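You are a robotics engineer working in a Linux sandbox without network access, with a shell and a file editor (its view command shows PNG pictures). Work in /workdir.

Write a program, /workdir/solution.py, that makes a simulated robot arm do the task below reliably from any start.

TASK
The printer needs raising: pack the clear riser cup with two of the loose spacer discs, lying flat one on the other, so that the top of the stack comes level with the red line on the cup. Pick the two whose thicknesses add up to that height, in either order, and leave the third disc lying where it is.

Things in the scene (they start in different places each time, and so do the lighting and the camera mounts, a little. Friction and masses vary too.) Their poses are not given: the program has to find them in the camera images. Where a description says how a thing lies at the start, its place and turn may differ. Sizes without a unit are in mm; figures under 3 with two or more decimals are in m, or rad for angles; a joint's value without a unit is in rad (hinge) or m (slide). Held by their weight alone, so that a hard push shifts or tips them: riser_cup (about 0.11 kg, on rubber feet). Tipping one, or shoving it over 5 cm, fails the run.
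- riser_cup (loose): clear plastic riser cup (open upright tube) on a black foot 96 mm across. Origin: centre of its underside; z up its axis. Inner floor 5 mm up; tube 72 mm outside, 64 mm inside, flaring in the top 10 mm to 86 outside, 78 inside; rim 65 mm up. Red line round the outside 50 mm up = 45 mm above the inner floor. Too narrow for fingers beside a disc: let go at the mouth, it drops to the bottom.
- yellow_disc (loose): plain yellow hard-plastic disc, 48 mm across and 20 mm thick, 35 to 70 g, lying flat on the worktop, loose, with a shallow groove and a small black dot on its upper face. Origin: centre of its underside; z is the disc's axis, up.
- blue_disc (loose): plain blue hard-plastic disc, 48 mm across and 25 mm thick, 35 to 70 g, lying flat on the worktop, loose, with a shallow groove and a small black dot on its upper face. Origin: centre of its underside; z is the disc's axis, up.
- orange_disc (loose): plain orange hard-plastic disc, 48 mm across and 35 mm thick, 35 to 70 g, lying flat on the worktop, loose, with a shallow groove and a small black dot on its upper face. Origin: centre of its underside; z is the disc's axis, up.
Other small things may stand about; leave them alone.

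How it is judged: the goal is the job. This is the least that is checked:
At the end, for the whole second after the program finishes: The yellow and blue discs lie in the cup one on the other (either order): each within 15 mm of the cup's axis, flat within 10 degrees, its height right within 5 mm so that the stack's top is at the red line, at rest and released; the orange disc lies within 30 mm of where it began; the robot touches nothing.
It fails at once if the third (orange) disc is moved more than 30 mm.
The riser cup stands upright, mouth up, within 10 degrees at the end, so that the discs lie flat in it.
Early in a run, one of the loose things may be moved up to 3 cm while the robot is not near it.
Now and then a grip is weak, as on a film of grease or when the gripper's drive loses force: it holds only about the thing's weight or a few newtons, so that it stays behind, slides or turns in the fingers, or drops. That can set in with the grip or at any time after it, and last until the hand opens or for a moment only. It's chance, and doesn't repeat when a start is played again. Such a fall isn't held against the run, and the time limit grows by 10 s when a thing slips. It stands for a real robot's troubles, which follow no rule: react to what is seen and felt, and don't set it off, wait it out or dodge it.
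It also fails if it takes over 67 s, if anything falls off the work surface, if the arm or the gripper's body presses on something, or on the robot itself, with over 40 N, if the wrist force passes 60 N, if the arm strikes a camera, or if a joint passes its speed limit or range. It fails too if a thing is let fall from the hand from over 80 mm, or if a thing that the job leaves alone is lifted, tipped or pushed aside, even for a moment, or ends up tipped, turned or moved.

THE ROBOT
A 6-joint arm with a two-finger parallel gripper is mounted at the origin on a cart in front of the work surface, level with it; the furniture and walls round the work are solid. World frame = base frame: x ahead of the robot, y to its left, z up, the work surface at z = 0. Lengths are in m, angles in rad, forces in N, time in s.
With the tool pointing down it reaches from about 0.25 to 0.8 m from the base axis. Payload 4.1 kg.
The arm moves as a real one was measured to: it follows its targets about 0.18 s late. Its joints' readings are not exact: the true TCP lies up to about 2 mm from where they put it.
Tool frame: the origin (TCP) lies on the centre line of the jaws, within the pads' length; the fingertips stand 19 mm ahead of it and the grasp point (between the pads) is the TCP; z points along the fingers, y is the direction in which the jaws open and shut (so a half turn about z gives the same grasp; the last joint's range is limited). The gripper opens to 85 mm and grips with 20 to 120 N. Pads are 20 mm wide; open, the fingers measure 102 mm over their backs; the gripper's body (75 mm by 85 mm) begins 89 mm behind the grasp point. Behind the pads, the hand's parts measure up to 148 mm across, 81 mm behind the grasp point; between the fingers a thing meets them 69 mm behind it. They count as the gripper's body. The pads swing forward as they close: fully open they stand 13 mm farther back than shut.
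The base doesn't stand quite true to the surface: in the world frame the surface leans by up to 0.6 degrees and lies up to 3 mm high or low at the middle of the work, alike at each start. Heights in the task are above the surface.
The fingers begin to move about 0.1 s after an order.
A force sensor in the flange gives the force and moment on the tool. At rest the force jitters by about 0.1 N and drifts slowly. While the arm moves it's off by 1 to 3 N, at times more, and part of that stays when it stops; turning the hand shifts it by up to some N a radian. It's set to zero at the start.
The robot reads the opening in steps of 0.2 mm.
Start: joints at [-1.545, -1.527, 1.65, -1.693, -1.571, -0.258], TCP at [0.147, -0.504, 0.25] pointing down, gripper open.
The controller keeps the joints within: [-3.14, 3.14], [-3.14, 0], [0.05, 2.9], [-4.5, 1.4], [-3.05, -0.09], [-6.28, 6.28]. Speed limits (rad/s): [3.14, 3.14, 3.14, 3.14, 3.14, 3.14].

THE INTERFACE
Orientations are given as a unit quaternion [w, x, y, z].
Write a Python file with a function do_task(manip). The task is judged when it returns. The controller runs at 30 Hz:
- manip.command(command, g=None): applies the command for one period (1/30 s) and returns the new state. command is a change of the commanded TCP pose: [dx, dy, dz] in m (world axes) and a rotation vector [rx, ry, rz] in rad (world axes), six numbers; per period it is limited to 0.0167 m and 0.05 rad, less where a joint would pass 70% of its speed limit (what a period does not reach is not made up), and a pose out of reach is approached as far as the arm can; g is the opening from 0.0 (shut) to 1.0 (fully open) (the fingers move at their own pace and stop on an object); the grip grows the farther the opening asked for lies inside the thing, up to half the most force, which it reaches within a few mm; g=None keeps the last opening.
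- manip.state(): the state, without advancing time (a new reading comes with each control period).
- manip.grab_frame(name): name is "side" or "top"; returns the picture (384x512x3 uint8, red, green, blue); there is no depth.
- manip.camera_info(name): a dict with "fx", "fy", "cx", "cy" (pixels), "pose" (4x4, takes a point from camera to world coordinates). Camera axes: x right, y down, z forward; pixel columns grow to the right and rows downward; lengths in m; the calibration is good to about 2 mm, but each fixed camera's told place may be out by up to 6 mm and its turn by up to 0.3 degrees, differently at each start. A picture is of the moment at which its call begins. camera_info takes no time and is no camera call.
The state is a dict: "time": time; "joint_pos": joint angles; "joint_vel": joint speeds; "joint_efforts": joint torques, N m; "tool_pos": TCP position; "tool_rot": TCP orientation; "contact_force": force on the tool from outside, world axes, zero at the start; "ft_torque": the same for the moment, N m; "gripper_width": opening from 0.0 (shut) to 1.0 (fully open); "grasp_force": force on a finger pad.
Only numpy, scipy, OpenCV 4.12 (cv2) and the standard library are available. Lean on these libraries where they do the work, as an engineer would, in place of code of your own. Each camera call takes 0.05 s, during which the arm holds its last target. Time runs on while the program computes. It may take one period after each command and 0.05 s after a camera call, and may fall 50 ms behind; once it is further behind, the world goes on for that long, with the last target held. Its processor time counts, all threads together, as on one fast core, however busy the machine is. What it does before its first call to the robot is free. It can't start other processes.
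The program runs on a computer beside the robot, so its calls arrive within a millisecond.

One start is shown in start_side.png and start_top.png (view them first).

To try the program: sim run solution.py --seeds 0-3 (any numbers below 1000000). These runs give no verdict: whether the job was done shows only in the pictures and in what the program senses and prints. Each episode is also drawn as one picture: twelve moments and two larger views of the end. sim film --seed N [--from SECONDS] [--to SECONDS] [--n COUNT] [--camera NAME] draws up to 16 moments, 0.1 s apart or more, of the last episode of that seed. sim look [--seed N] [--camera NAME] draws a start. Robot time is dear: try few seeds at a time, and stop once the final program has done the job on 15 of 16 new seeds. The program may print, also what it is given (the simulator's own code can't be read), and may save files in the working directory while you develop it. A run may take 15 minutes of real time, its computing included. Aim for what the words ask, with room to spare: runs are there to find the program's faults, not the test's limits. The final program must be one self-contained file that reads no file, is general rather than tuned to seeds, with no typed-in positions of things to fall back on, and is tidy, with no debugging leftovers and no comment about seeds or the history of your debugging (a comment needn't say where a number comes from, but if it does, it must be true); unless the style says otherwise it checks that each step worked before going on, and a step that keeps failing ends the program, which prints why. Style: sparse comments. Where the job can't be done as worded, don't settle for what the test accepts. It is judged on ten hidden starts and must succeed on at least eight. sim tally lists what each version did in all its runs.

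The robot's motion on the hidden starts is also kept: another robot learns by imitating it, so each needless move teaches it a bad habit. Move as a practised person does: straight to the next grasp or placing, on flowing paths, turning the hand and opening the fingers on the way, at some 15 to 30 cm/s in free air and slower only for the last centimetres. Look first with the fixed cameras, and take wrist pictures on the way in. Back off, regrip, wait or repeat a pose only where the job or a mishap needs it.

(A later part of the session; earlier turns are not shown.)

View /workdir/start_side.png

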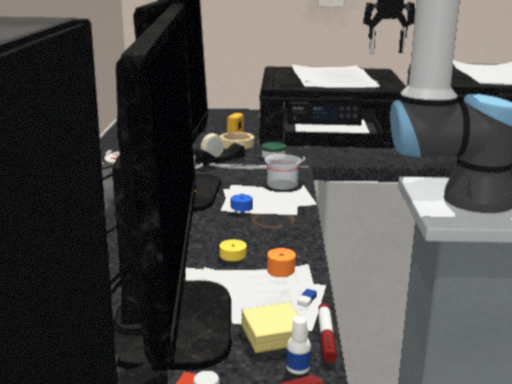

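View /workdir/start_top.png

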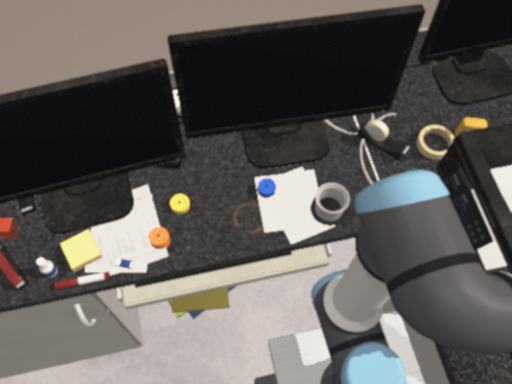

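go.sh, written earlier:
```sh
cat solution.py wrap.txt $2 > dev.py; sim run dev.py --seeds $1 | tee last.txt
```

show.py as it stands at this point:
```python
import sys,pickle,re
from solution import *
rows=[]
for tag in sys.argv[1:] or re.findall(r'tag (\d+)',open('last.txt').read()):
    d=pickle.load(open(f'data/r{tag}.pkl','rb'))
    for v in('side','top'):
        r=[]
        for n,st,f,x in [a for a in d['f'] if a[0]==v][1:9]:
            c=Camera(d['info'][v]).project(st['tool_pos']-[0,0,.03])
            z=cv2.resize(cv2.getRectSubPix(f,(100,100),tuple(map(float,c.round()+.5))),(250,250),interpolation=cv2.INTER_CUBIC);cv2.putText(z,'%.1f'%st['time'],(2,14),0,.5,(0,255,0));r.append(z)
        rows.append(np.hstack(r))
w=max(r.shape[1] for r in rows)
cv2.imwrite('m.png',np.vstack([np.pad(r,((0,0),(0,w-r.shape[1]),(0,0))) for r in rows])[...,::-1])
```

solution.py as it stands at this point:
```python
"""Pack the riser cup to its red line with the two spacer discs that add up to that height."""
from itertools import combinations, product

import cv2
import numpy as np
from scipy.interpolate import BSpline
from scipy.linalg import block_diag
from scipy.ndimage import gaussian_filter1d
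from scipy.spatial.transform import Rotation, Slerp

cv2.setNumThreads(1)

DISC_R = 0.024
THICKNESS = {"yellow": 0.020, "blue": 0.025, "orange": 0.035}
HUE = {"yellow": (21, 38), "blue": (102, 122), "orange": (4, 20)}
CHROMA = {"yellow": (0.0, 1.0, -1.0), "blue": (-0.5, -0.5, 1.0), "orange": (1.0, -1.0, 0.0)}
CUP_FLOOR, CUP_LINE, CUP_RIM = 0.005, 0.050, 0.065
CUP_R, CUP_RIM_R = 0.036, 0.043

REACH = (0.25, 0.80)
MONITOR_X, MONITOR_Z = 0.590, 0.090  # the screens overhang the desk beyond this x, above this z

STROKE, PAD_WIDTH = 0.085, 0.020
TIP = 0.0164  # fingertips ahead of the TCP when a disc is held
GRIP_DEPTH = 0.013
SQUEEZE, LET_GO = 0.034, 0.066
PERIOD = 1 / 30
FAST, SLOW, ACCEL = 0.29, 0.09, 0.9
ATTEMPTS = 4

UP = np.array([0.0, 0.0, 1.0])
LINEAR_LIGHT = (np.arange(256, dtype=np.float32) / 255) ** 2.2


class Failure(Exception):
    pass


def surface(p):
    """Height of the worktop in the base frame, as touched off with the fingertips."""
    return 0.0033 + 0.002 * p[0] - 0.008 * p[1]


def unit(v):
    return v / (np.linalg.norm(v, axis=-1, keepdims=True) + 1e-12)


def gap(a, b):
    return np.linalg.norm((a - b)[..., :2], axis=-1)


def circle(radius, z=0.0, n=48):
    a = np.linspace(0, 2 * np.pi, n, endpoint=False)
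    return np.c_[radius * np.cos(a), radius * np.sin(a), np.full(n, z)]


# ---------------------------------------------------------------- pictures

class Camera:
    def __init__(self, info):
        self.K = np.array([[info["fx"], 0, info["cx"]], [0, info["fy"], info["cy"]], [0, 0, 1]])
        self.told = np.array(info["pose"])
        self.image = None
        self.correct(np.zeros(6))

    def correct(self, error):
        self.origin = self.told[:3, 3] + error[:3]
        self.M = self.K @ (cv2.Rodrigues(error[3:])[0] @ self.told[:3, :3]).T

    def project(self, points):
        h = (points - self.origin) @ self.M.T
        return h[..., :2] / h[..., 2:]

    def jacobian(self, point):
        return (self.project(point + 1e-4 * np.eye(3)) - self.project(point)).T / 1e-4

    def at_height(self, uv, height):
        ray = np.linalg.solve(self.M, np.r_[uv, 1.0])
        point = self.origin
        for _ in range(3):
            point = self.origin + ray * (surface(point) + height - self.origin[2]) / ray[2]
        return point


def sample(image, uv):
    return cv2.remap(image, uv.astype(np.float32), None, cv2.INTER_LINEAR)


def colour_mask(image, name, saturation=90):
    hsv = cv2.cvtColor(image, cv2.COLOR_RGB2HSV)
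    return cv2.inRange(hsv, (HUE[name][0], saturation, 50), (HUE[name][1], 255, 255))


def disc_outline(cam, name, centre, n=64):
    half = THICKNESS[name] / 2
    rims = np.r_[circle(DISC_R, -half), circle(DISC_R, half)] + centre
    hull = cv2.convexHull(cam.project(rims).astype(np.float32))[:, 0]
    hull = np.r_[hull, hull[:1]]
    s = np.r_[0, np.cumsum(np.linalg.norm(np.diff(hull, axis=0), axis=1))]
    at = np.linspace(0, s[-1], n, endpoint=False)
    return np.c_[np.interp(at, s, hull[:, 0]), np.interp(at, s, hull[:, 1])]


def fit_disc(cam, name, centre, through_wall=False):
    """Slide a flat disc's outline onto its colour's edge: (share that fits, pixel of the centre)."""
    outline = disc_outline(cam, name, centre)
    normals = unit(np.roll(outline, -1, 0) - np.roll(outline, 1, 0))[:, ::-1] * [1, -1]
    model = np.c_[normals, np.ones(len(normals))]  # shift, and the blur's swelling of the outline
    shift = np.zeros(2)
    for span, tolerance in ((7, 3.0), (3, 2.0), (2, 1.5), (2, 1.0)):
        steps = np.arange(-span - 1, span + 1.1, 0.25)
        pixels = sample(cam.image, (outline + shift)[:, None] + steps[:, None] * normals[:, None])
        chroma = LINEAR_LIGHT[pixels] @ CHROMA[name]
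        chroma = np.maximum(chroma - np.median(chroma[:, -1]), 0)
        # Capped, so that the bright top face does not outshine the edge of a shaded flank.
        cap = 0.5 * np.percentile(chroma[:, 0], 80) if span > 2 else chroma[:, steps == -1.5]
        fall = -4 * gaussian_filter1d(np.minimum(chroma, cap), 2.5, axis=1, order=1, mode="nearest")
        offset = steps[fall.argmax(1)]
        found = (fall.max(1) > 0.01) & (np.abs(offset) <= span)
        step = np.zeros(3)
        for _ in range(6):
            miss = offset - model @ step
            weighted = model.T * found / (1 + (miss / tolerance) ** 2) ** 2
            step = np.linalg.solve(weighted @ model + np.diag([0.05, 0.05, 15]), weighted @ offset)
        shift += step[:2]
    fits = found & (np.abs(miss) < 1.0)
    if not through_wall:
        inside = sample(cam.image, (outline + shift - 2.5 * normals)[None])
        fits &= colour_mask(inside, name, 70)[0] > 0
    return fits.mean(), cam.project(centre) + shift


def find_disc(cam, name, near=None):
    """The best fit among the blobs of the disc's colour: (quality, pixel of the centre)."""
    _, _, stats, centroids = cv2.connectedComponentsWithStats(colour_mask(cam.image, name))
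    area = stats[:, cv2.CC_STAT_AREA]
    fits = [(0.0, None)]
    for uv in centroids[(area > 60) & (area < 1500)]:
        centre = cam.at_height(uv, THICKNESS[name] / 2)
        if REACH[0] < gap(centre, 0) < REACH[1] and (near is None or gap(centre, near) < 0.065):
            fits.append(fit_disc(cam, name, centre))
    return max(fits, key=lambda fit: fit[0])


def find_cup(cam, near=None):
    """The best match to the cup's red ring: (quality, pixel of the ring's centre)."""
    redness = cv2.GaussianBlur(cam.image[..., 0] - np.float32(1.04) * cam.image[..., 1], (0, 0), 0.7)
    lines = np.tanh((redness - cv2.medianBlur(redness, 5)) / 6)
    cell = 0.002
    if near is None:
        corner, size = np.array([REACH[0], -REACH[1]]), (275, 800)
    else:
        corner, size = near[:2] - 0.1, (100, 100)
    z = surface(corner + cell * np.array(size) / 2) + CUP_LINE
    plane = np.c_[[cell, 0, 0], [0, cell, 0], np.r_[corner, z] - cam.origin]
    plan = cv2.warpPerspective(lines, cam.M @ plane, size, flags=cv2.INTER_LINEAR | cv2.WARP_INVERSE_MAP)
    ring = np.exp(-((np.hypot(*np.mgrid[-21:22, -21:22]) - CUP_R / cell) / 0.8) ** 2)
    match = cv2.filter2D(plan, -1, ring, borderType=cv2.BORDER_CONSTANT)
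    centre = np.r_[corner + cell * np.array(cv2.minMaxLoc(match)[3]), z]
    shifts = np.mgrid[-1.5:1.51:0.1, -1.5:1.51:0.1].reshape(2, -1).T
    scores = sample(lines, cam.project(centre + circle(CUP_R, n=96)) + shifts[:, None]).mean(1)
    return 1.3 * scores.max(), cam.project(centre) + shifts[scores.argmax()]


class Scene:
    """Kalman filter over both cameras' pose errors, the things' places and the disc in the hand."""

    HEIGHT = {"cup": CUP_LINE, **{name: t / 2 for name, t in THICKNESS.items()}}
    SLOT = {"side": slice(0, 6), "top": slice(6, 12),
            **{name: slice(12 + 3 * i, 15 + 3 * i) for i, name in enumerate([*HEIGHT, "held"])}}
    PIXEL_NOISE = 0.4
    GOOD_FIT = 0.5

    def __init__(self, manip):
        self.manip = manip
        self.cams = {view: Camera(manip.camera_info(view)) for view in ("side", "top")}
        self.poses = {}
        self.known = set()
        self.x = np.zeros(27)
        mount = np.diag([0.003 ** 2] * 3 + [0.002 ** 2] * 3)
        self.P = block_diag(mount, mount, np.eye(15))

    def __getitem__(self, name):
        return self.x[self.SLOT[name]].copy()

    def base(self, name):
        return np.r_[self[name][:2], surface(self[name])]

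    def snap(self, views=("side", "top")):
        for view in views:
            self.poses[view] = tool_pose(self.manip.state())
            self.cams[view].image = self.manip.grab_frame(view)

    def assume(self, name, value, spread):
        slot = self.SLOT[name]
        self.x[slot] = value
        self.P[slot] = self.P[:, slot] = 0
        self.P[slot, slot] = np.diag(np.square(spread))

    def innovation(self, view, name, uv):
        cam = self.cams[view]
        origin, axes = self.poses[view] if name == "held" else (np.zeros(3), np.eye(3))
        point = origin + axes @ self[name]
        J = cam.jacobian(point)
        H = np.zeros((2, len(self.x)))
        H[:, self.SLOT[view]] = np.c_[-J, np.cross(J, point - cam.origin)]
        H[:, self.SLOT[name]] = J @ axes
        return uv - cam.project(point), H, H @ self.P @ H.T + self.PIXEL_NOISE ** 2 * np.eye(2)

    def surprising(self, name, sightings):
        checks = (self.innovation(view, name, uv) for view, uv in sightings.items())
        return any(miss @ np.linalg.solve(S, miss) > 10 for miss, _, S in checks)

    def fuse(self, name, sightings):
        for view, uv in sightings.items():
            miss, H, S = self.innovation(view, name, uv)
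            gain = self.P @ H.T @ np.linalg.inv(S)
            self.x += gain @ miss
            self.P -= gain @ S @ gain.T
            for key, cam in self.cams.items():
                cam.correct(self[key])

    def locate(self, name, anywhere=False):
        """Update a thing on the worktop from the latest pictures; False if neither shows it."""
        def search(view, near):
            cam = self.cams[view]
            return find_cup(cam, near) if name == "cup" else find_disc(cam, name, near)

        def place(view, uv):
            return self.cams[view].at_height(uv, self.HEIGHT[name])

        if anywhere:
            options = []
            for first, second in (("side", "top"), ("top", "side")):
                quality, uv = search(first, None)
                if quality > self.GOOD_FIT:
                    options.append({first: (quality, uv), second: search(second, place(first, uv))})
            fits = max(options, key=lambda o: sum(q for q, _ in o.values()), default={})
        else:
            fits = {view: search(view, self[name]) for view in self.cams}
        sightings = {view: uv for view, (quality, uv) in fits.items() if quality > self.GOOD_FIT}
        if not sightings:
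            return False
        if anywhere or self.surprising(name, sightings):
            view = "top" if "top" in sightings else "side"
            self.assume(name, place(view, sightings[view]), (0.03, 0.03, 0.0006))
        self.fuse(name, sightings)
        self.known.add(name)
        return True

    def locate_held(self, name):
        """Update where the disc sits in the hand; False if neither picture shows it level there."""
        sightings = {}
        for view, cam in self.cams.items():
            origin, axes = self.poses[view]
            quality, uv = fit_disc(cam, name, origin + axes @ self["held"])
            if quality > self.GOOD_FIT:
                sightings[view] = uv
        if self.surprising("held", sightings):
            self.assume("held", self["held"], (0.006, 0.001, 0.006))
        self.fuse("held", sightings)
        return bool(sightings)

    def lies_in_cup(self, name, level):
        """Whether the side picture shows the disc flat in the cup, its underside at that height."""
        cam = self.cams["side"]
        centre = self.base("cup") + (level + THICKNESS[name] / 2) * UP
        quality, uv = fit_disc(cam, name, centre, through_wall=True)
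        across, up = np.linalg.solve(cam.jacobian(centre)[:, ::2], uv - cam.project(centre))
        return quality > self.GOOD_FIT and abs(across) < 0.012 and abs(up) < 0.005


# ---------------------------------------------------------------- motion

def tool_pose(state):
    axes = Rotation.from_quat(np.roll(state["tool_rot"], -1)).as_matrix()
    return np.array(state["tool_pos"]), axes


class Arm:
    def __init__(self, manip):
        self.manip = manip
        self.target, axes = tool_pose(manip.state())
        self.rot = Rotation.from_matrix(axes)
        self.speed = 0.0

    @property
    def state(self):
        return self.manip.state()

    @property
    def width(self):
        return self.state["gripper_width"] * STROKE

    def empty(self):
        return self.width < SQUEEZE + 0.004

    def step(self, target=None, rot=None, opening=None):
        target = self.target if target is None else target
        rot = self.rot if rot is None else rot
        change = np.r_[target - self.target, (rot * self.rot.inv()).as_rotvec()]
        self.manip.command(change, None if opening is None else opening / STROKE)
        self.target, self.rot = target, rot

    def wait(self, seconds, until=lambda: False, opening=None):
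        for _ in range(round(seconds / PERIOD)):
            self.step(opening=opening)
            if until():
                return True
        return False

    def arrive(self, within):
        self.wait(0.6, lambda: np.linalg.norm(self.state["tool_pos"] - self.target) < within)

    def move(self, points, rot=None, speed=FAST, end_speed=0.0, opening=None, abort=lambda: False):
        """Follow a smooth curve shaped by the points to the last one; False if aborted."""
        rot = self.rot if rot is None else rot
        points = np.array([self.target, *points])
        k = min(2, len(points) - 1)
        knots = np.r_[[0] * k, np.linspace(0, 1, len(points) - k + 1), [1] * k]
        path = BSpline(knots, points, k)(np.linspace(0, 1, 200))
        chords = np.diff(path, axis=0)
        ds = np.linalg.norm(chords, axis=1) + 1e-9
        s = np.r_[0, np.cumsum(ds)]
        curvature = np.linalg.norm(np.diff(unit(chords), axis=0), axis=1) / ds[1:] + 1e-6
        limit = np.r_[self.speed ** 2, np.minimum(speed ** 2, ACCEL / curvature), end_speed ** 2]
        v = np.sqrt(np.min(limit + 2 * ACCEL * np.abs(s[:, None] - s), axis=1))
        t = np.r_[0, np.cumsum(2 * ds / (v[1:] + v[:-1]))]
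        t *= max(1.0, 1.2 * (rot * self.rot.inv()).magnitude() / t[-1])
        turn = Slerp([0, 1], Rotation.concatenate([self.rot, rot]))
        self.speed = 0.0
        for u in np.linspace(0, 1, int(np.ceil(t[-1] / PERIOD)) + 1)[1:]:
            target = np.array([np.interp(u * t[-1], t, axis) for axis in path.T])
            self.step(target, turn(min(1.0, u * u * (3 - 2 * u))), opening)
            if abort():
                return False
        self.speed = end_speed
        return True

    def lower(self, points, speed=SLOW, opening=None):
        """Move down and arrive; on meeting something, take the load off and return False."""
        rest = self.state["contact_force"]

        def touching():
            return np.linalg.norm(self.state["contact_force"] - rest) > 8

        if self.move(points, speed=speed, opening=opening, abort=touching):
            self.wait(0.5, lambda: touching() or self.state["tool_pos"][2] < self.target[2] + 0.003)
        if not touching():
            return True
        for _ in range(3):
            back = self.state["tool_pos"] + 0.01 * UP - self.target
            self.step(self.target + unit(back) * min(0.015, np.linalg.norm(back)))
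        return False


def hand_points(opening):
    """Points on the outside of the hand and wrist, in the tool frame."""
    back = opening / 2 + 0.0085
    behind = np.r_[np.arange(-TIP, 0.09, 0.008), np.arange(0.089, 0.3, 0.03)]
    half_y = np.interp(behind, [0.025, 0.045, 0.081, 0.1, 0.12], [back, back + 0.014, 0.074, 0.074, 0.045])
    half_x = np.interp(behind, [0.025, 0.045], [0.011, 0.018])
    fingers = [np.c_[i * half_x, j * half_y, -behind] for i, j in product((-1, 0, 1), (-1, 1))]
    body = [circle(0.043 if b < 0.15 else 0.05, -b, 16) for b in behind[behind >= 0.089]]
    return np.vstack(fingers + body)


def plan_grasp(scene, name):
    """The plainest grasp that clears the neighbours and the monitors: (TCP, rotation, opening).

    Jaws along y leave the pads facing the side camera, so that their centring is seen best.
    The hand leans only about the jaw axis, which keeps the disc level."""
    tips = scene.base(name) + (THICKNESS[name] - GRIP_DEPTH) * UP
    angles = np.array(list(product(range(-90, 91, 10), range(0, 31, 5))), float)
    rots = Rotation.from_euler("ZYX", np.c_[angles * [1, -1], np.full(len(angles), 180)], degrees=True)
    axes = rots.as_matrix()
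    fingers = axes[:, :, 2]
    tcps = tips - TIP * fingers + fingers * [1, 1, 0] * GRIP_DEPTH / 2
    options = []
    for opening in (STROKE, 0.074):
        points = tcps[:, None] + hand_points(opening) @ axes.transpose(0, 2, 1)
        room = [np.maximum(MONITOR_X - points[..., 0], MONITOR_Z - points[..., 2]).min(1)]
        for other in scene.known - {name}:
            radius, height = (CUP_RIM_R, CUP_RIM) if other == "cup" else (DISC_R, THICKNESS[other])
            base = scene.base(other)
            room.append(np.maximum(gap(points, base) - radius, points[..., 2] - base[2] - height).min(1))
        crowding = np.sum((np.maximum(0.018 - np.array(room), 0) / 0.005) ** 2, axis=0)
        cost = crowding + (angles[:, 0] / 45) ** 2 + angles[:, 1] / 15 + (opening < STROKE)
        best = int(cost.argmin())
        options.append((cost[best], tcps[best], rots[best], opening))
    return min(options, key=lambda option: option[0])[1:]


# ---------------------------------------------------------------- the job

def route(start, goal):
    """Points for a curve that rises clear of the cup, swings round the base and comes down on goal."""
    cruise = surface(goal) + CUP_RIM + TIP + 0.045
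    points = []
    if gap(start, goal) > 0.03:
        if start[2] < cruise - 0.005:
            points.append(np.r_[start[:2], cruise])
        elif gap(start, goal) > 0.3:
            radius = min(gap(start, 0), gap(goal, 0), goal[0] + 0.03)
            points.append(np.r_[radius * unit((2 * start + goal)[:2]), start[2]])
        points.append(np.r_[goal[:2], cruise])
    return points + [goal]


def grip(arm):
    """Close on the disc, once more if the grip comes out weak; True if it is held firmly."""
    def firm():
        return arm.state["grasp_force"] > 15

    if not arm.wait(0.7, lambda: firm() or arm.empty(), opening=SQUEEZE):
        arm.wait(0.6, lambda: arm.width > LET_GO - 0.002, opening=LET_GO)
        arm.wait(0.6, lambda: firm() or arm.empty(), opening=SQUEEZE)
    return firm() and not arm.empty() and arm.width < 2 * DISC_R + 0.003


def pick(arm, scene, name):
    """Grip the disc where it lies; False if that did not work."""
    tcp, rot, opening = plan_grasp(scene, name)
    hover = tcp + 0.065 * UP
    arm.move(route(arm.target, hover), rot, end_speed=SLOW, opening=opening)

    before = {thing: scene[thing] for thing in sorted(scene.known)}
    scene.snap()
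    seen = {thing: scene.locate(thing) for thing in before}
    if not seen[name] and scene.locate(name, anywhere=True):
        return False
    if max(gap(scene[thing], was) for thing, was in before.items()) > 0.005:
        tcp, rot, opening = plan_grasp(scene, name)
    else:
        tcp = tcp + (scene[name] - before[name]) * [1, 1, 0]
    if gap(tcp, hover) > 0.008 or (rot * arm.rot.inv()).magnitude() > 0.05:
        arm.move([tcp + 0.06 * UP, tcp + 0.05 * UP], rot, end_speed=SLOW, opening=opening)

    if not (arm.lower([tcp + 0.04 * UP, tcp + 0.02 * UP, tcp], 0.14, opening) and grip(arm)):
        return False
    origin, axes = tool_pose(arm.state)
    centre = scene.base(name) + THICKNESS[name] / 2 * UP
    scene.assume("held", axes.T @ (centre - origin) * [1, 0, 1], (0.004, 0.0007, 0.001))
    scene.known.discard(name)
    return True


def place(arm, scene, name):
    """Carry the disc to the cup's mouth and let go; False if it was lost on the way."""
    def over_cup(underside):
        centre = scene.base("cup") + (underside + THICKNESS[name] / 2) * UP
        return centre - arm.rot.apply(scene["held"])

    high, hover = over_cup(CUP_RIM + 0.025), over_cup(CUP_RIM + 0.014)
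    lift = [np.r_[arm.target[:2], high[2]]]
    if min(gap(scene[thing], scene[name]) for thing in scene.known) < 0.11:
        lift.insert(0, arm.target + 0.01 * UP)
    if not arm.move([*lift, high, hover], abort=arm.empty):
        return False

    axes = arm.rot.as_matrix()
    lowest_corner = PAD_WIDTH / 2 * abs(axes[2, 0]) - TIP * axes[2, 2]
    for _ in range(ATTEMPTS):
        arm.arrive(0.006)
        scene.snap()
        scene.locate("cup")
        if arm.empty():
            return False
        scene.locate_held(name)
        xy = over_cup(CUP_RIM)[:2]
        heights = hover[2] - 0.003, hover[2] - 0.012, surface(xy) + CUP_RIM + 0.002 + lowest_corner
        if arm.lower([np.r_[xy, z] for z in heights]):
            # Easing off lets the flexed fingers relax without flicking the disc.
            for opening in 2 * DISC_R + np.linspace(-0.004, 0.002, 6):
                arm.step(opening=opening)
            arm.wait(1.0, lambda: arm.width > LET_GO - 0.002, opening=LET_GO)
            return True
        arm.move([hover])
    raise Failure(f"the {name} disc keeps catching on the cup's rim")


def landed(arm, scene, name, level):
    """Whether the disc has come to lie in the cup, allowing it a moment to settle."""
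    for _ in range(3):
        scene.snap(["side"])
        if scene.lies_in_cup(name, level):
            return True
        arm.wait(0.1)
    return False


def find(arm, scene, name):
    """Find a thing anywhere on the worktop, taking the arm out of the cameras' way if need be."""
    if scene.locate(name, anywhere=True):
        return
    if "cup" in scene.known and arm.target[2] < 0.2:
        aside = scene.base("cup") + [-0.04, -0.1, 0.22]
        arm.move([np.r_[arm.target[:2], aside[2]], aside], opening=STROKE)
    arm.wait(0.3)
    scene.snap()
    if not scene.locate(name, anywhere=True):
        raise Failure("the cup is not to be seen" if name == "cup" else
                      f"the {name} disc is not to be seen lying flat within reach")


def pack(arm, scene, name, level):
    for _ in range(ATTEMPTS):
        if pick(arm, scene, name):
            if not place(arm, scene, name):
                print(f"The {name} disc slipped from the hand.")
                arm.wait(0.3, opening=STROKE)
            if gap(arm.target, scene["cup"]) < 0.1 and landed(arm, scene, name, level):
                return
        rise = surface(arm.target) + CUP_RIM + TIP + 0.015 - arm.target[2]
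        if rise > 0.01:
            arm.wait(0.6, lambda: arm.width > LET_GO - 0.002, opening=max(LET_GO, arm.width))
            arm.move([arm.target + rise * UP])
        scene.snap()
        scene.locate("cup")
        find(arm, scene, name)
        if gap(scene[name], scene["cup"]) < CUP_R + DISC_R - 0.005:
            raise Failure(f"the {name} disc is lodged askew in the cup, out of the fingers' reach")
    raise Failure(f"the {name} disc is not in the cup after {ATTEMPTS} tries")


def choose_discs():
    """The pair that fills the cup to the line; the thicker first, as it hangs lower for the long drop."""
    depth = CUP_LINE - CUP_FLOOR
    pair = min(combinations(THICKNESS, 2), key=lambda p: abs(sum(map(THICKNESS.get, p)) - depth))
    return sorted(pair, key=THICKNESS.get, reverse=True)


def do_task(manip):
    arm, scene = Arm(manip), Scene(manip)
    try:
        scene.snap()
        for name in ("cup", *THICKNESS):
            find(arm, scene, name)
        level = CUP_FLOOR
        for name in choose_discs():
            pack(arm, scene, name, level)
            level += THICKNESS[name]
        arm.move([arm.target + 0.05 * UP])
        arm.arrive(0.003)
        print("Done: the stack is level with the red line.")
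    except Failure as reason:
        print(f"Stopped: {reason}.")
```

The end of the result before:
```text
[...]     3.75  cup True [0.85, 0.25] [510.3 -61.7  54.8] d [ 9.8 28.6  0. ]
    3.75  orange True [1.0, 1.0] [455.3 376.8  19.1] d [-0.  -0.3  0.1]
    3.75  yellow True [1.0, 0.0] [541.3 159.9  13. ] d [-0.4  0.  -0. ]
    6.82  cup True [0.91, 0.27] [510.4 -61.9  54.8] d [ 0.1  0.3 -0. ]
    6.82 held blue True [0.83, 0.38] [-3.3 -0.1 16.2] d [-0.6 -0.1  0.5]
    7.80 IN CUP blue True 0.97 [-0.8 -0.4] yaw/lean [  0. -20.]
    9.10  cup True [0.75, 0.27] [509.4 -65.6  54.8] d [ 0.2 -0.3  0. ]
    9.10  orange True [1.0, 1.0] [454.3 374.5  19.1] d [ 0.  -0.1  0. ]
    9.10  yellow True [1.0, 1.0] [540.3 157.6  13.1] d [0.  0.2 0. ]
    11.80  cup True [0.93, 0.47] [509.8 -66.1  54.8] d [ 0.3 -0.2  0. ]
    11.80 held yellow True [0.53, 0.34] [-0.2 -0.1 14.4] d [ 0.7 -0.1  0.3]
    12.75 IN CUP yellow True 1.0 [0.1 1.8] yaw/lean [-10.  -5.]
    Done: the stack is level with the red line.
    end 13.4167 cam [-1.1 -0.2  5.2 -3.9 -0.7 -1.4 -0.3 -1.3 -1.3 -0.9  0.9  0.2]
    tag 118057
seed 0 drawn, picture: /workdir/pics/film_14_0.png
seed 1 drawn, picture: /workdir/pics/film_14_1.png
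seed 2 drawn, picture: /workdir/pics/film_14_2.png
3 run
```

```bash
cd /workdir; for s in $(seq 20 59); do sim look --seed $s --camera side; done > looks_side.txt
cat > t8.py <<'E'
from solution import *
import pickle,glob
d=pickle.load(open(sorted(glob.glob('data/p*'))[3],'rb'));T=[]
for v,fn in(('top','looks.txt'),('side','looks_side.txt')):
    cam=Camera(d[v][1])
    for n in THICKNESS:
        H=[];r=[];Q=[];W=[]
        for l in open(fn):
            im=cv2.imread(l.split()[1])[...,::-1].copy();cam.image=im;q,uv=find_disc(cam,n);Q.append(q)
            p=cv2.getRectSubPix(im,(12,12),tuple(map(float,uv)));H.append(np.median(cv2.cvtColor(p,cv2.COLOR_RGB2HSV).reshape(-1,3),0))
            r.append(cv2.getRectSubPix(im,(44,44),tuple(map(float,uv))))
            cam.image=cv2.circle(im.copy(),tuple(map(int,uv)),18,(50,50,50),-1);W.append(find_disc(cam,n)[0])
        print(v,n,np.min(H,0),np.max(H,0),np.sort(Q)[:3].round(2),np.argsort(Q)[:3]+20,'false',np.sort(W)[-3:].round(2),np.argsort(W)[-3:]+20);T.append(np.hstack(r))
    Q=[];r=[]
    for l in open(fn):
        cam.image=cv2.imread(l.split()[1])[...,::-1].copy();q,uv=find_cup(cam);Q.append(q);r.append(cv2.getRectSubPix(cam.image,(44,44),tuple(map(float,uv))))
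    print(v,'cup',np.round(Q,2));T.append(np.hstack(r))
cv2.imwrite('z.png',np.vstack(T)[...,::-1])
E
python3 t8.py
cat > fin.py <<'E'
import sys,pickle,re
from solution import *
r=[]
for tag in sys.argv[1:] or re.findall(r'tag (\d+)',open('last.txt').read()):
    d=pickle.load(open(f'data/r{tag}.pkl','rb'));o=[];out=[tag]
    for n,st,f,x in d['f'][-2:]:
        cam=Camera(d['info'][n]);cam.correct(x[Scene.SLOT[n]]);cam.image=f;c=x[12:15]
        o.append(cv2.resize(cv2.getRectSubPix(f,(56,56),tuple(map(float,cam.project(c).round()+.5))),(224,224),interpolation=2))
        if n=='top':
            q,uv=fit_disc(cam,'yellow',c-[0,0,.01],True);out+=['yellow-cup',round(q,2),((cam.at_height(uv,.04)-c)[:2]*1e3).round(1)]
        else:
            q,uv=find_disc(cam,'orange');out+=['orange moved',((cam.at_height(uv,.0175)-x[Scene.SLOT['orange']])[:2]*1e3).round(1)]
    print(*out);r.append(np.vstack(o))
r+=[r[0]*0]*(-len(r)%8)
cv2.imwrite('m.png',np.vstack([np.hstack(r[i:i+8]) for i in range(0,len(r),8)])[...,::-1])
E
python3 fin.py
```

View /workdir/z.png

```text
top yellow [ 26. 124. 241.] [ 30. 152. 247.] [0.88 1.   1.  ] [20 21 22] false [0.42 0.45 0.84] [33 20 24]
top blue [107.  137.  189.5] [110. 176. 240.] [0.91 0.92 0.94] [53 33 25] false [0. 0. 0.] [57 58 59]
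top orange [ 12. 142. 239.] [ 22. 177. 246.] [0.47 0.91 0.94] [24 32 22] false [0.39 0.44 0.44] [29 41 58]
top cup [0.51 0.69 0.55 0.58 0.5  0.74 0.44 0.7  0.59 0.82 0.77 0.55 0.57 0.71
 0.62 0.65 0.63 0.87 0.67 0.84 0.64 0.58 0.64 0.72 0.71 0.75 0.58 0.65
 0.71 0.49 0.68 0.63 0.85 0.67 0.74 0.68 0.75 0.71 0.8  0.84]
side yellow [ 23.  151.  195.5] [ 29.  174.5 253. ] [0.77 0.86 0.91] [39 30 48] false [0.44 0.44 0.47] [36 41 42]
side blue [108.  125.5 119.5] [113. 196. 216.] [0.77 0.78 0.81] [27 42 41] false [0.27 0.33 0.36] [47 57 33]
side orange [ 10. 158. 142.] [ 14. 199. 254.] [0.64 0.83 0.88] [48 31 59] false [0.5  0.52 0.53] [44 51 56]
side cup [0.75 0.9  0.89 0.92 0.85 0.68 0.95 0.76 0.93 0.9  1.01 0.79 0.78 0.75
 0.81 0.9  0.92 1.   0.7  0.82 0.94 0.84 0.84 0.91 0.91 0.99 0.87 0.93
 0.91 0.75 0.87 0.96 0.88 0.78 0.74 0.76 1.02 0.95 1.01 1.03]
175469 orange moved [0.2 0.3] yellow-cup 1.0 [-1.5 -3.9]
400917 orange moved [-0.   0.5] yellow-cup 1.0 [-1.9  1.4]
118057 orange moved [ 0.1 -1.2] yellow-cup 1.0 [ 1.1 -3.1]
```

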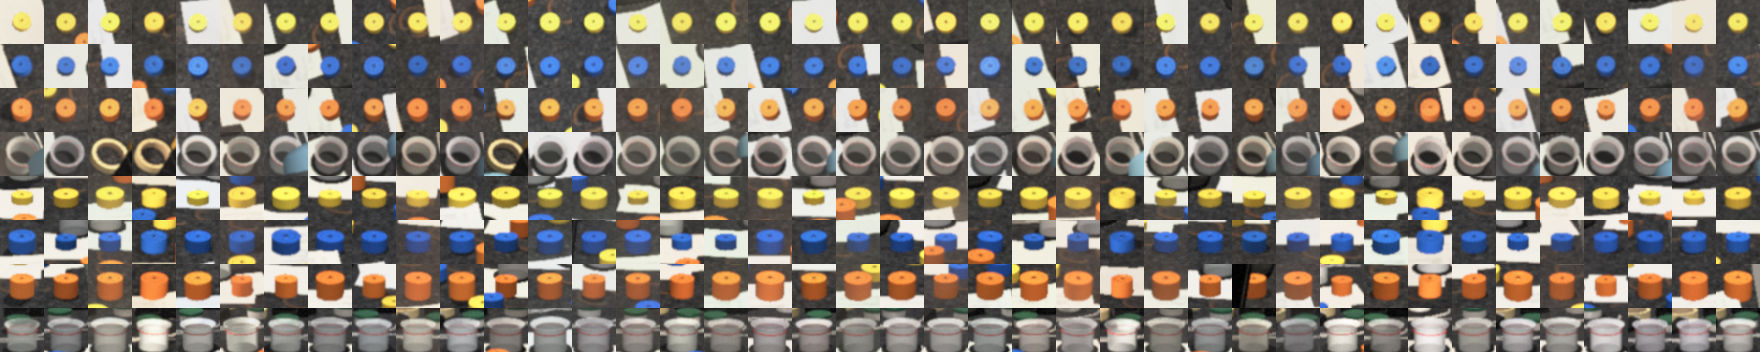

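```bash
cd /workdir; python3 - <<'E'
s=open('solution.py').read()
def rep(a,b):
    global s
    assert s.count(a)==1,a
    s=s.replace(a,b)
rep('"yellow": (21, 38), "blue": (102, 122), "orange": (4, 20)','"yellow": (20, 38), "blue": (102, 122), "orange": (3, 19)')
rep("COLOR_RGB2HSV)\n","COLOR_RGB2HSV)\n    hsv[image[..., 0] >= 235, 0] -= 4  # clipped red makes orange look yellow\n")
rep("MONITOR_X, MONITOR_Z = 0.590, 0.090  # the screens overhang the desk beyond this x, above this z\n",
'''# Keep-out boxes (low corner, high corner) round the fixed monitors: two screens, two feet.
FURNITURE = np.array([[[0.59, 0.25, 0.09], [0.9, 0.9, 0.5]], [[0.64, -0.3, 0.09], [0.9, 0.3, 0.5]],
                      [[0.54, 0.42, -0.1], [0.9, 0.7, 0.015]], [[0.60, -0.14, -0.1], [0.9, 0.1, 0.018]]])
''')
rep("GRIP_DEPTH = 0.013\n","GRIP_DEPTH = 0.013\nSAG = 0.001  # a lifted disc hangs this much lower in the hand than it was gripped\n")
rep('''            options = []
            for first, second in (("side", "top"), ("top", "side")):
                quality, uv = search(first, None)
                if quality > self.GOOD_FIT:
''','''            # From above, other rings pass for the cup's line, so its search starts from the side.
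            orders = [("side", "top")] if name == "cup" else [("side", "top"), ("top", "side")]
            options = []
            for first, second in orders:
                quality, uv = search(first, None)
                if quality > (self.GOOD_FIT if name == "cup" else self.SURE_FIT):
''')
rep("    GOOD_FIT = 0.5\n","    GOOD_FIT, SURE_FIT = 0.5, 0.65\n")
rep("def hand_points(",'''def furniture_room(points):
    points = points[..., None, :]
    return np.maximum(FURNITURE[:, 0] - points, points - FURNITURE[:, 1]).max(-1).min(-1)


def above(point, z):
    """The point raised to z, and drawn back where that would bring it close to a screen."""
    screens = FURNITURE[:2]
    facing = np.abs(point[1] - screens[..., 1].mean(1)) < np.ptp(screens[..., 1], axis=1) / 2 + 0.06
    return np.array([min([point[0], *(screens[facing, 0, 0] - 0.035)]), point[1], z])


def hand_points(''')
rep("[np.maximum(MONITOR_X - points[..., 0], MONITOR_Z - points[..., 2]).min(1)]","[furniture_room(points).min(1)]")
rep("points.append(np.r_[start[:2], cruise])","points.append(above(start, cruise))")
rep("points.append(np.r_[goal[:2], cruise])","points.append(above(goal, cruise))")
rep("hover = tcp + 0.065 * UP","hover = above(tcp, tcp[2] + HOVER)")
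rep("PERIOD = 1 / 30","HOVER = 0.065\nPERIOD = 1 / 30")
rep('''    if gap(tcp, hover) > 0.008 or (rot * arm.rot.inv()).magnitude() > 0.05:
        arm.move([tcp + 0.06 * UP, tcp + 0.05 * UP], rot, end_speed=SLOW, opening=opening)

    if not (arm.lower([tcp + 0.04 * UP, tcp + 0.02 * UP, tcp], 0.14, opening) and grip(arm)):
''','''    back = above(tcp, tcp[2] + HOVER) - tcp
    if gap(tcp + back, hover) > 0.008 or (rot * arm.rot.inv()).magnitude() > 0.05:
        arm.move([tcp + 0.95 * back, tcp + 0.8 * back], rot, end_speed=SLOW, opening=opening)

    if not (arm.lower([tcp + 0.6 * back, tcp + 0.3 * back, tcp], FAST / 2, opening) and grip(arm)):
''')
rep("centre = scene.base(name) + THICKNESS[name] / 2 * UP","centre = scene.base(name) + (THICKNESS[name] / 2 - SAG) * UP")
rep("lift = [np.r_[arm.target[:2], high[2]]]","lift = [above(arm.target, high[2])]")
rep("[np.r_[arm.target[:2], aside[2]], aside]","[above(arm.target, aside[2]), aside]")
rep('("cup", *THICKNESS)','(*THICKNESS, "cup")')
open('solution.py','w').write(s)
E
python3 t8.py | grep -v '^ '; sh go.sh 21,22,24,26,30,33,42,48 | grep -v 'drawn'; python3 fin.py
```

View /workdir/m.png

```text
top yellow [ 26. 124. 241.] [ 30. 152. 247.] [0.88 0.94 0.95] [20 25 53] false [0.39 0.41 0.45] [22 23 20]
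top blue [107.  137.  189.5] [110. 176. 240.] [0.91 0.92 0.94] [53 33 25] false [0. 0. 0.] [57 58 59]
top orange [ 12. 142. 239.] [ 22. 177. 246.] [0.97 1.   1.  ] [24 20 22] false [0.41 0.42 0.42] [40 45 53]
top cup [0.51 0.69 0.55 0.58 0.5  0.74 0.44 0.7  0.59 0.82 0.77 0.55 0.57 0.71
side yellow [ 23. 151. 195.] [ 29. 174. 253.] [0.77 0.86 0.91] [39 30 48] false [0.5  0.56 0.59] [21 42 39]
side blue [108.  125.5 119.5] [113. 196. 216.] [0.77 0.78 0.81] [27 42 41] false [0.27 0.33 0.36] [47 57 33]
side orange [ 10. 158. 142.] [ 14. 199. 254.] [0.64 0.83 0.88] [48 31 59] false [0.53 0.55 0.67] [46 44 37]
side cup [0.75 0.9  0.89 0.92 0.85 0.68 0.95 0.76 0.93 0.9  1.01 0.79 0.78 0.75
seed 21: ran (14.38 s, 0.05 s of it while the program computed)
  peaks (forces smoothed over 0.04 s; joint_speed as a share of its limit): {'wrist_N': 18.67, 'joint_speed': 0.43}
  printed:
    0.10  yellow True [1.0, 1.0, 1.0, 1.0] [484.  232.6  12.5] d 
    0.10  blue True [1.0, 1.0, 1.0, 1.0] [466.4  34.4  16.5] d 
    0.10  orange True [1.0, 0.98, 0.98, 1.0] [412.2 195.7  20. ] d 
    0.15  cup True [0.97, 0.69] [444.2 -63.2  54.5] d 
    2.78  blue True [1.0, 0.72] [465.9  34.   16.7] d [0.3 0.  0.1]
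    2.78  cup True [0.96, 0.5] [444.5 -63.2  54.5] d [ 0.2 -0.  -0. ]
    2.78  orange True [1.0, 1.0] [411.6 195.9  20. ] d [ 0.1  0.3 -0. ]
    2.78  yellow True [1.0, 1.0] [482.7 232.2  12.5] d [-0.3 -0.   0. ]
    5.18  cup True [0.96, 0.5] [443.6 -63.   54.4] d [-0.6  0.3 -0.1]
    5.18 held blue True [0.77, 0.19] [-0.9 -0.1 18.1] d [-0.5 -0.1  0.5]
    6.23 IN CUP blue True 1.0 [ 0.2 -0.4] yaw/lean [40. -0.]
    7.73  cup True [0.82, 0.02] [445.2 -65.6  54.5] d [-0.1  0.   0. ]
    7.73  orange True [1.0, 1.0] [412.5 193.7  20. ] d [ 0.1 -0.  -0. ]
    7.73  yellow True [1.0, 1.0] [483.8 230.   12.5] d [-0.1  0.   0. ]
    10.83  cup True [0.99, 0.5] [445.  -65.6  54.6] d [ 0. -0. -0.]
    10.83 held yellow True [0.88, 0.33] [-0.7 -0.1 15.5] d [-0.1 -0.1  0.4]
    11.82 IN CUP yellow True 1.0 [-2.3  0.7] yaw/lean [-0. -0.]
    Done: the stack is level with the red line.
    end 12.4833 cam [ 5.  -0.2  2.6 -0.6 -1.7  0.2 -3.5 -1.6 -1.2 -2.   2.9  2.1]
    tag 196186
seed 22: ran (15.15 s, 0.05 s of it while the program computed)
  peaks (forces smoothed over 0.04 s; joint_speed as a share of its limit): {'wrist_N': 17.13, 'joint_speed': 0.22}
  printed:
    0.10  yellow True [1.0, 1.0, 1.0, 1.0] [496.  355.7  11.4] d 
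    0.10  blue True [1.0, 1.0, 1.0, 1.0] [478.5  82.7  16. ] d 
    0.10  orange True [1.0, 1.0, 1.0, 1.0] [471.2 252.5  19.7] d 
    0.15  cup True [0.89, 0.5] [488.5 -33.9  54.3] d 
    2.98  blue True [1.0, 0.77] [477.3  83.3  16.1] d [-0.2  0.7  0. ]
    2.98  cup True [0.85, 0.11] [488.8 -33.9  54.3] d [ 0.3 -0.  -0. ]
    2.98  orange True [1.0, 1.0] [470.1 252.5  19.8] d [-0.  0.  0.]
    2.98  yellow True [1.0, 1.0] [494.4 355.1  11.6] d [-0.2  0.1  0. ]
    5.38  cup True [0.91, 0.35] [488.7 -33.9  54.2] d [ 0.1  0.  -0. ]
    5.38 held blue True [0.72, 0.0] [-1.8  0.1 17.3] d [-0.5  0.1 -0.2]
    6.40 IN CUP blue True 0.97 [-0.9 -0.3] yaw/lean [-30.  -5.]
    8.20  cup True [0.56, 0.19] [489.6 -32.9  54.2] d [ 0.1 -0.   0. ]
    8.20  orange True [1.0, 1.0] [470.6 253.5  19.7] d [-0.   0.  -0.1]
    8.20  yellow True [0.98, 0.94] [484.  368.3  11.4] d [-11.   12.2  -0.3]
    11.60  cup True [0.86, 0.4] [489.8 -33.   54.2] d [ 0.2  0.  -0. ]
    11.60 held yellow True [0.84, 0.47] [ 0.  -0.  15.4] d [ 0.5 -0.   0.3]
    12.58 IN CUP yellow True 0.98 [-2.3  1.8] yaw/lean [ 0. -0.]
    Done: the stack is level with the red line.
    end 13.25 cam [ 1.6 -0.   1.1 -0.7 -0.7 -1.5 -0.5  0.3 -0.4 -1.   0.8  2.5]
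    tag 805110
seed 24: ran (15.23 s, 0.1 s of it while the program computed)
  peaks (forces smoothed over 0.04 s; joint_speed as a share of its limit): {'wrist_N': 15.6, 'joint_speed': 0.25}
  printed:
    0.10  yellow True [1.0, 1.0, 1.0, 1.0] [498.   71.9  13.8] d 
    0.10  blue True [1.0, 1.0, 1.0, 1.0] [423.  283.8  14.5] d 
    0.10  orange True [1.0, 0.98, 0.98, 1.0] [502.7 358.4  19.1] d 
    0.15  cup True [0.85, 0.49] [445.1 -81.2  54.8] d 
    3.55  blue True [1.0, 0.95] [422.7 283.3  14.4] d [-0.6 -0.3 -0.1]
    3.55  cup True [0.67, 0.22] [445.1 -82.3  54.8] d [ 0.3 -0.4  0. ]
    3.55  orange True [1.0, 0.67] [502.6 358.2  19.1] d [0.1 0.1 0. ]
    3.55  yellow True [1.0, 0.0] [521.5  69.8  13.8] d [23.2 -1.3  0.2]
    6.93  cup True [0.84, 0.3] [445.1 -82.   54.8] d [-0.1 -0.  -0. ]
    6.93 held blue True [0.83, 0.33] [-0.3 -0.1 18.3] d [ 0.2 -0.1  0.7]
    8.02 IN CUP blue True 1.0 [-1.1 -0.1] yaw/lean [-0. -0.]
    9.15  cup True [0.87, 0.53] [443.3 -86.6  54.8] d [-1.7  1.6  0. ]
    9.15  orange True [1.0, 1.0] [502.2 354.8  19.2] d [ 0. -0.  0.]
    9.15  yellow True [1.0, 0.95] [521.1  65.7  13.9] d [0.4 0.3 0.1]
    11.68  cup True [0.87, 0.38] [443.4 -86.8  54.8] d [-0. -0.  0.]
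    11.68 held yellow True [0.86, 0.36] [-0.2 -0.  15.4] d [ 0.4 -0.   0.3]
    12.67 IN CUP yellow True 1.0 [-1.4  0.5] yaw/lean [-0. -0.]
    Done: the stack is level with the red line.
    end 13.3333 cam [-1.6  1.5 -2.1  0.9  0.3 -1.4  1.8 -4.   1.7 -2.5 -1.  -0.3]
    tag 678545
seed 26: ran (18.43 s, 0.13 s of it while the program computed)
  peaks (forces smoothed over 0.04 s; joint_speed as a share of its limit): {'wrist_N': 11.97, 'joint_speed': 0.22}
  printed:
    0.10  yellow True [1.0, 1.0, 1.0, 1.0] [538.3 330.1  11.7] d 
    0.10  blue True [1.0, 1.0, 1.0, 1.0] [476.5 432.9  13.3] d 
    0.10  orange True [1.0, 1.0, 1.0, 1.0] [495.4 102.7  20.7] d 
    0.10  cup True [1.0, 0.44] [ 456.5 -135.8   55.3] d 
    4.18  blue True [1.0, 1.0] [475.6 432.3  13.4] d [-0.  -0.1  0. ]
    4.18  cup True [0.51, 0.71] [ 454.2 -136.6   55.2] d [-2.3 -0.6 -0.1]
    4.18  orange True [0.53, 0.0] [494.4 102.3  20.9] d [-0.1 -0.   0. ]
    4.18  yellow True [1.0, 1.0] [508.3 330.1  11.5] d [-28.1   1.6  -0.3]
    8.27  cup True [1.01, 0.61] [ 453.9 -136.5   55.1] d [-0.3 -0.  -0. ]
    8.27 held blue True [0.86, 0.44] [-0.9 -0.1 25.6] d [-0.5 -0.1  8. ]
    9.32 IN CUP blue True 1.0 [-0.1 -1.1] yaw/lean [0. 0.]
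    11.38  cup True [1.01, 0.47] [ 454.2 -137.5   55.2] d [ 0.  -0.1 -0. ]
    11.38  orange True [0.58, 1.0] [494.3 101.7  20.9] d [ 0.1  0.2 -0. ]
    11.38  yellow True [1.0, 1.0] [508.1 329.3  11.5] d [-0.1  0.   0. ]
    14.88  cup True [1.01, 0.6] [ 454.  -136.9   55.2] d [-0.1  0.6  0. ]
    14.88 held yellow True [0.86, 0.38] [-0.8 -0.1 15.6] d [-0.3 -0.1  0.5]
    15.87 IN CUP yellow True 1.0 [-2.3  1.2] yaw/lean [0. 0.]
    Done: the stack is level with the red line.
    end 16.5333 cam [-1.  -0.4  3.1 -1.4 -0.1 -2.9  1.3 -1.3  0.6 -2.  -0.4  2.2]
    tag 272078
seed 30: ran (17.27 s, 0.11 s of it while the program computed)
  peaks (forces smoothed over 0.04 s; joint_speed as a share of its limit): {'wrist_N': 16.18, 'joint_speed': 0.35}
  printed:
    0.10  yellow True [0.88, 1.0, 1.0, 0.88] [426.7 334.9  11.4] d 
    0.10  blue True [1.0, 0.94, 0.94, 1.0] [518.  191.8  15. ] d 
    0.10  orange True [0.97, 1.0, 1.0, 0.97] [462.8 267.5  19.4] d 
    0.15  cup True [1.02, 0.78] [ 485.5 -115.4   55.2] d 
    3.42  blue True [0.77, 1.0] [497.3 212.6  14.9] d [-20.2  20.1  -0.2]
    3.42  cup True [0.93, 0.04] [ 485.3 -115.1   55.3] d [-0.2  0.2  0.1]
    3.42  orange True [1.0, 1.0] [462.5 268.3  19.3] d [-0.1 -0.2 -0.1]
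    3.42  yellow True [0.89, 1.0] [425.8 335.7  11.9] d [-0.4 -0.2  0.1]
    7.01  cup True [1.04, 0.58] [ 485.2 -115.    55.4] d [-0.1  0.4 -0. ]
    7.01 held blue True [0.7, 1.0] [-0.6  0.  17.7] d [-0.1  0.   0.1]
    8.06 IN CUP blue True 1.0 [-0.4 -0. ] yaw/lean [-20.  -0.]
    10.09  cup True [0.67, 0.8] [ 485.3 -114.2   55.4] d [ 0. -0. -0.]
    10.09  orange True [0.97, 0.0] [462.2 268.9  19.3] d [ 0.  0. -0.]
    10.09  yellow True [0.89, 1.0] [425.5 336.5  11.9] d [-0.1 -0.2 -0. ]
    13.72  cup True [1.06, 0.59] [ 485.1 -114.1   55.4] d [-0.3  0.1  0. ]
    13.72 held yellow True [0.75, 1.0] [ 0.   0.1 15. ] d [ 0.4  0.1 -0.1]
    14.71 IN CUP yellow True 1.0 [-4.   1.5] yaw/lean [-20.  -0.]
    Done: the stack is level with the red line.
    end 15.375 cam [-2.9 -0.2 -0.4  0.9  0.2 -2.7  3.2  1.   1.5 -0.2 -2.   1.6]
    tag 819674
seed 33: ran (16.08 s, 0.05 s of it while the program computed)
  peaks (forces smoothed over 0.04 s; joint_speed as a share of its limit): {'wrist_N': 9.62, 'joint_speed': 0.31}
  printed:
    0.10  yellow True [1.0, 1.0, 1.0, 1.0] [541.6 294.   12. ] d 
    0.10  blue True [0.95, 0.88, 0.88, 0.95] [580.8 225.6  15. ] d 
    0.10  orange True [1.0, 1.0, 1.0, 1.0] [467.8 121.4  20.7] d 
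    0.15  cup True [0.96, 0.73] [447.1 -46.1  54.5] d 
    3.58  blue True [1.0, 0.0] [579.8 225.2  15. ] d [ 0.   0.1 -0. ]
    3.58  cup True [0.94, 0.12] [447.2 -46.1  54.5] d [ 0.1 -0.  -0. ]
    3.58  orange True [1.0, 0.0] [467.1 121.2  20.8] d [ 0. -0.  0.]
    3.58  yellow True [1.0, 1.0] [547.8 306.7  12.1] d [ 7.5 13.2 -0.1]
    6.72  cup True [0.95, 0.45] [446.9 -46.3  54.5] d [ 0.1 -0.   0. ]
    6.72 held blue True [0.73, 0.5] [-4.1 -0.1 16.4] d [-1.3 -0.1  0.5]
    7.70 IN CUP blue True 0.97 [ 7.3 -0.7] yaw/lean [ 10. -25.]
    9.43  cup True [0.94, 0.07] [449.3 -49.3  54.6] d [ 3.3 -0.7 -0. ]
    9.43  orange True [1.0, 1.0] [465.9 118.8  20.8] d [-0.1 -0.   0. ]
    9.43  yellow True [1.0, 0.47] [546.7 304.7  12. ] d [-0.3  0.1 -0. ]
    12.57  cup True [0.94, 0.2] [449.3 -49.2  54.6] d [ 0.1 -0.  -0. ]
    12.57 held yellow True [0.81, 0.02] [-1.5 -0.  14.9] d [-0. -0.  0.]
    13.52 IN CUP yellow True 1.0 [-5.1  1.6] yaw/lean [ -0. -10.]
    Done: the stack is level with the red line.
    end 14.1833 cam [ 1.2 -0.9  3.9 -1.7 -0.8 -1.4 -2.1 -0.5 -1.1 -1.1  1.8  1.8]
    tag 259316
seed 42: ran (14.9 s, 0.1 s of it while the program computed)
  peaks (forces smoothed over 0.04 s; joint_speed as a share of its limit): {'wrist_N': 18.3, 'joint_speed': 0.25}
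  printed:
    0.10  yellow True [1.0, 1.0, 1.0, 1.0] [580.6 160.6  13.2] d 
    0.10  blue True [0.81, 1.0, 1.0, 0.81] [421.6 252.8  14.8] d 
    0.10  orange True [1.0, 1.0, 1.0, 1.0] [438.5 354.3  18.9] d 
    0.15  cup True [0.97, 0.66] [510.4 -23.   54.3] d 
    3.42  blue True [0.81, 1.0] [420.7 252.4  14.8] d [0.1 0.4 0. ]
    3.42  cup True [1.01, 0.04] [484.8 -15.   54.4] d [-25.8   7.7   0.1]
    3.42  orange True [1.0, 1.0] [437.8 354.6  19. ] d [ 0.  -0.3  0. ]
    3.42  yellow True [1.0, 0.0] [579.8 160.1  13. ] d [-0.2  0.  -0.1]
    6.47  cup True [1.02, 0.46] [484.8 -15.8  54.4] d [ 0. -0.  0.]
    6.47 held blue True [0.86, 0.78] [-1.9  0.2 18.1] d [-1.4  0.2  0.5]
    7.55 IN CUP blue True 1.0 [ 1.1 -0.8] yaw/lean [0. 0.]
    8.75  cup True [1.0, 0.62] [483.4 -10.2  54.3] d [-0.8 -0.2 -0.1]
    8.75  orange True [1.0, 1.0] [437.2 359.   19.2] d [-0.   0.   0.1]
    8.75  yellow True [1.0, 1.0] [578.8 164.8  13.1] d [-0.1 -0.2  0. ]
    11.38  cup True [1.02, 0.45] [483.3 -10.3  54.3] d [ 0. -0.  0.]
    11.38 held yellow True [0.69, 0.19] [-1.4 -0.  15.3] d [-0.4 -0.   0.3]
    12.33 IN CUP yellow True 1.0 [-1.4  0.7] yaw/lean [30. -5.]
    Done: the stack is level with the red line.
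    end 13.0 cam [ 0.9  1.8 -0.2 -0.5 -1.7 -1.5  0.5  2.3 -1.6  0.1  1.2  2.8]
    tag 078946
seed 48: ran (15.1 s, 0.13 s of it while the program computed)
  peaks (forces smoothed over 0.04 s; joint_speed as a share of its limit): {'wrist_N': 16.01, 'joint_speed': 0.23}
  printed:
    0.10  yellow True [0.94, 1.0, 1.0, 0.94] [491.4  89.7  13.6] d 
    0.10  blue True [1.0, 1.0, 1.0, 1.0] [448.2 219.1  14.8] d 
    0.10  orange True [0.64, 1.0, 0.64] [618.7 156.   20.6] d 
    0.10  cup True [0.97, 0.69] [ 459.6 -130.4   55.2] d 
    3.41  blue True [1.0, 1.0] [447.9 221.1  14.9] d [-0.   0.5 -0. ]
    3.41  cup True [0.69, 0.3] [ 479.1 -124.7   55.2] d [19.5  5.1  0.1]
    3.41  orange True [0.64, 0.0] [618.2 156.7  20.7] d [0.4 0.1 0. ]
    3.41  yellow True [0.94, 0.34] [491.   92.3  13.9] d [-0.1 -0.1  0.1]
    6.57  cup True [0.97, 0.64] [ 474.6 -123.1   55.2] d [-4.6  1.2 -0.1]
    6.57 held blue True [0.86, 0.77] [-1.7  0.  17.8] d [-1.   0.   0.1]
    7.62 IN CUP blue True 1.0 [-0.9 -0. ] yaw/lean [-0. -0.]
    8.88  cup True [0.65, 0.4] [ 474.2 -121.7   55.3] d [-0.6  0.1  0.1]
    8.88  orange True [0.64, 1.0] [617.9 158.3  20.7] d [ 0.1  0.1 -0. ]
    8.88  yellow True [0.94, 1.0] [491.1  93.9  14. ] d [0.1 0.1 0.1]
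    11.55  cup True [0.96, 0.56] [ 473.9 -121.4   55.2] d [-0.5  0.3 -0.1]
    11.55 held yellow True [0.66, 0.86] [-1.1  0.6 16. ] d [-0.5  0.6  0.9]
    12.53 IN CUP yellow True 0.98 [-0.9  0.1] yaw/lean [-0. -0.]
    Done: the stack is level with the red line.
    end 13.2 cam [ 1.8 -1.1 -1.3  0.6 -0.2 -1.6 -1.1  3.3  1.1  0.3  0.2  3.5]
    tag 421662
8 run
196186 orange moved [ 0.2 -0.6] yellow-cup 1.0 [-2.9 -0.2]
805110 orange moved [ 0.2 -0.5] yellow-cup 1.0 [-1.4 -6.5]
678545 orange moved [ 0.2 -0.8] yellow-cup 1.0 [0.2 0.6]
272078 orange moved [0.1 0. ] yellow-cup 1.0 [-1.3 -1.2]
819674 orange moved [0.2 0.9] yellow-cup 1.0 [-0.1 -1.8]
259316 orange moved [ 0.2 -0.2] yellow-cup 0.44 [-2.4 -6. ]
078946 orange moved [ 0.3 -1.8] yellow-cup 1.0 [ 1.2 -1.8]
421662 orange moved [ 0.4 -0.5] yellow-cup 1.0 [1.8 0.2]
```

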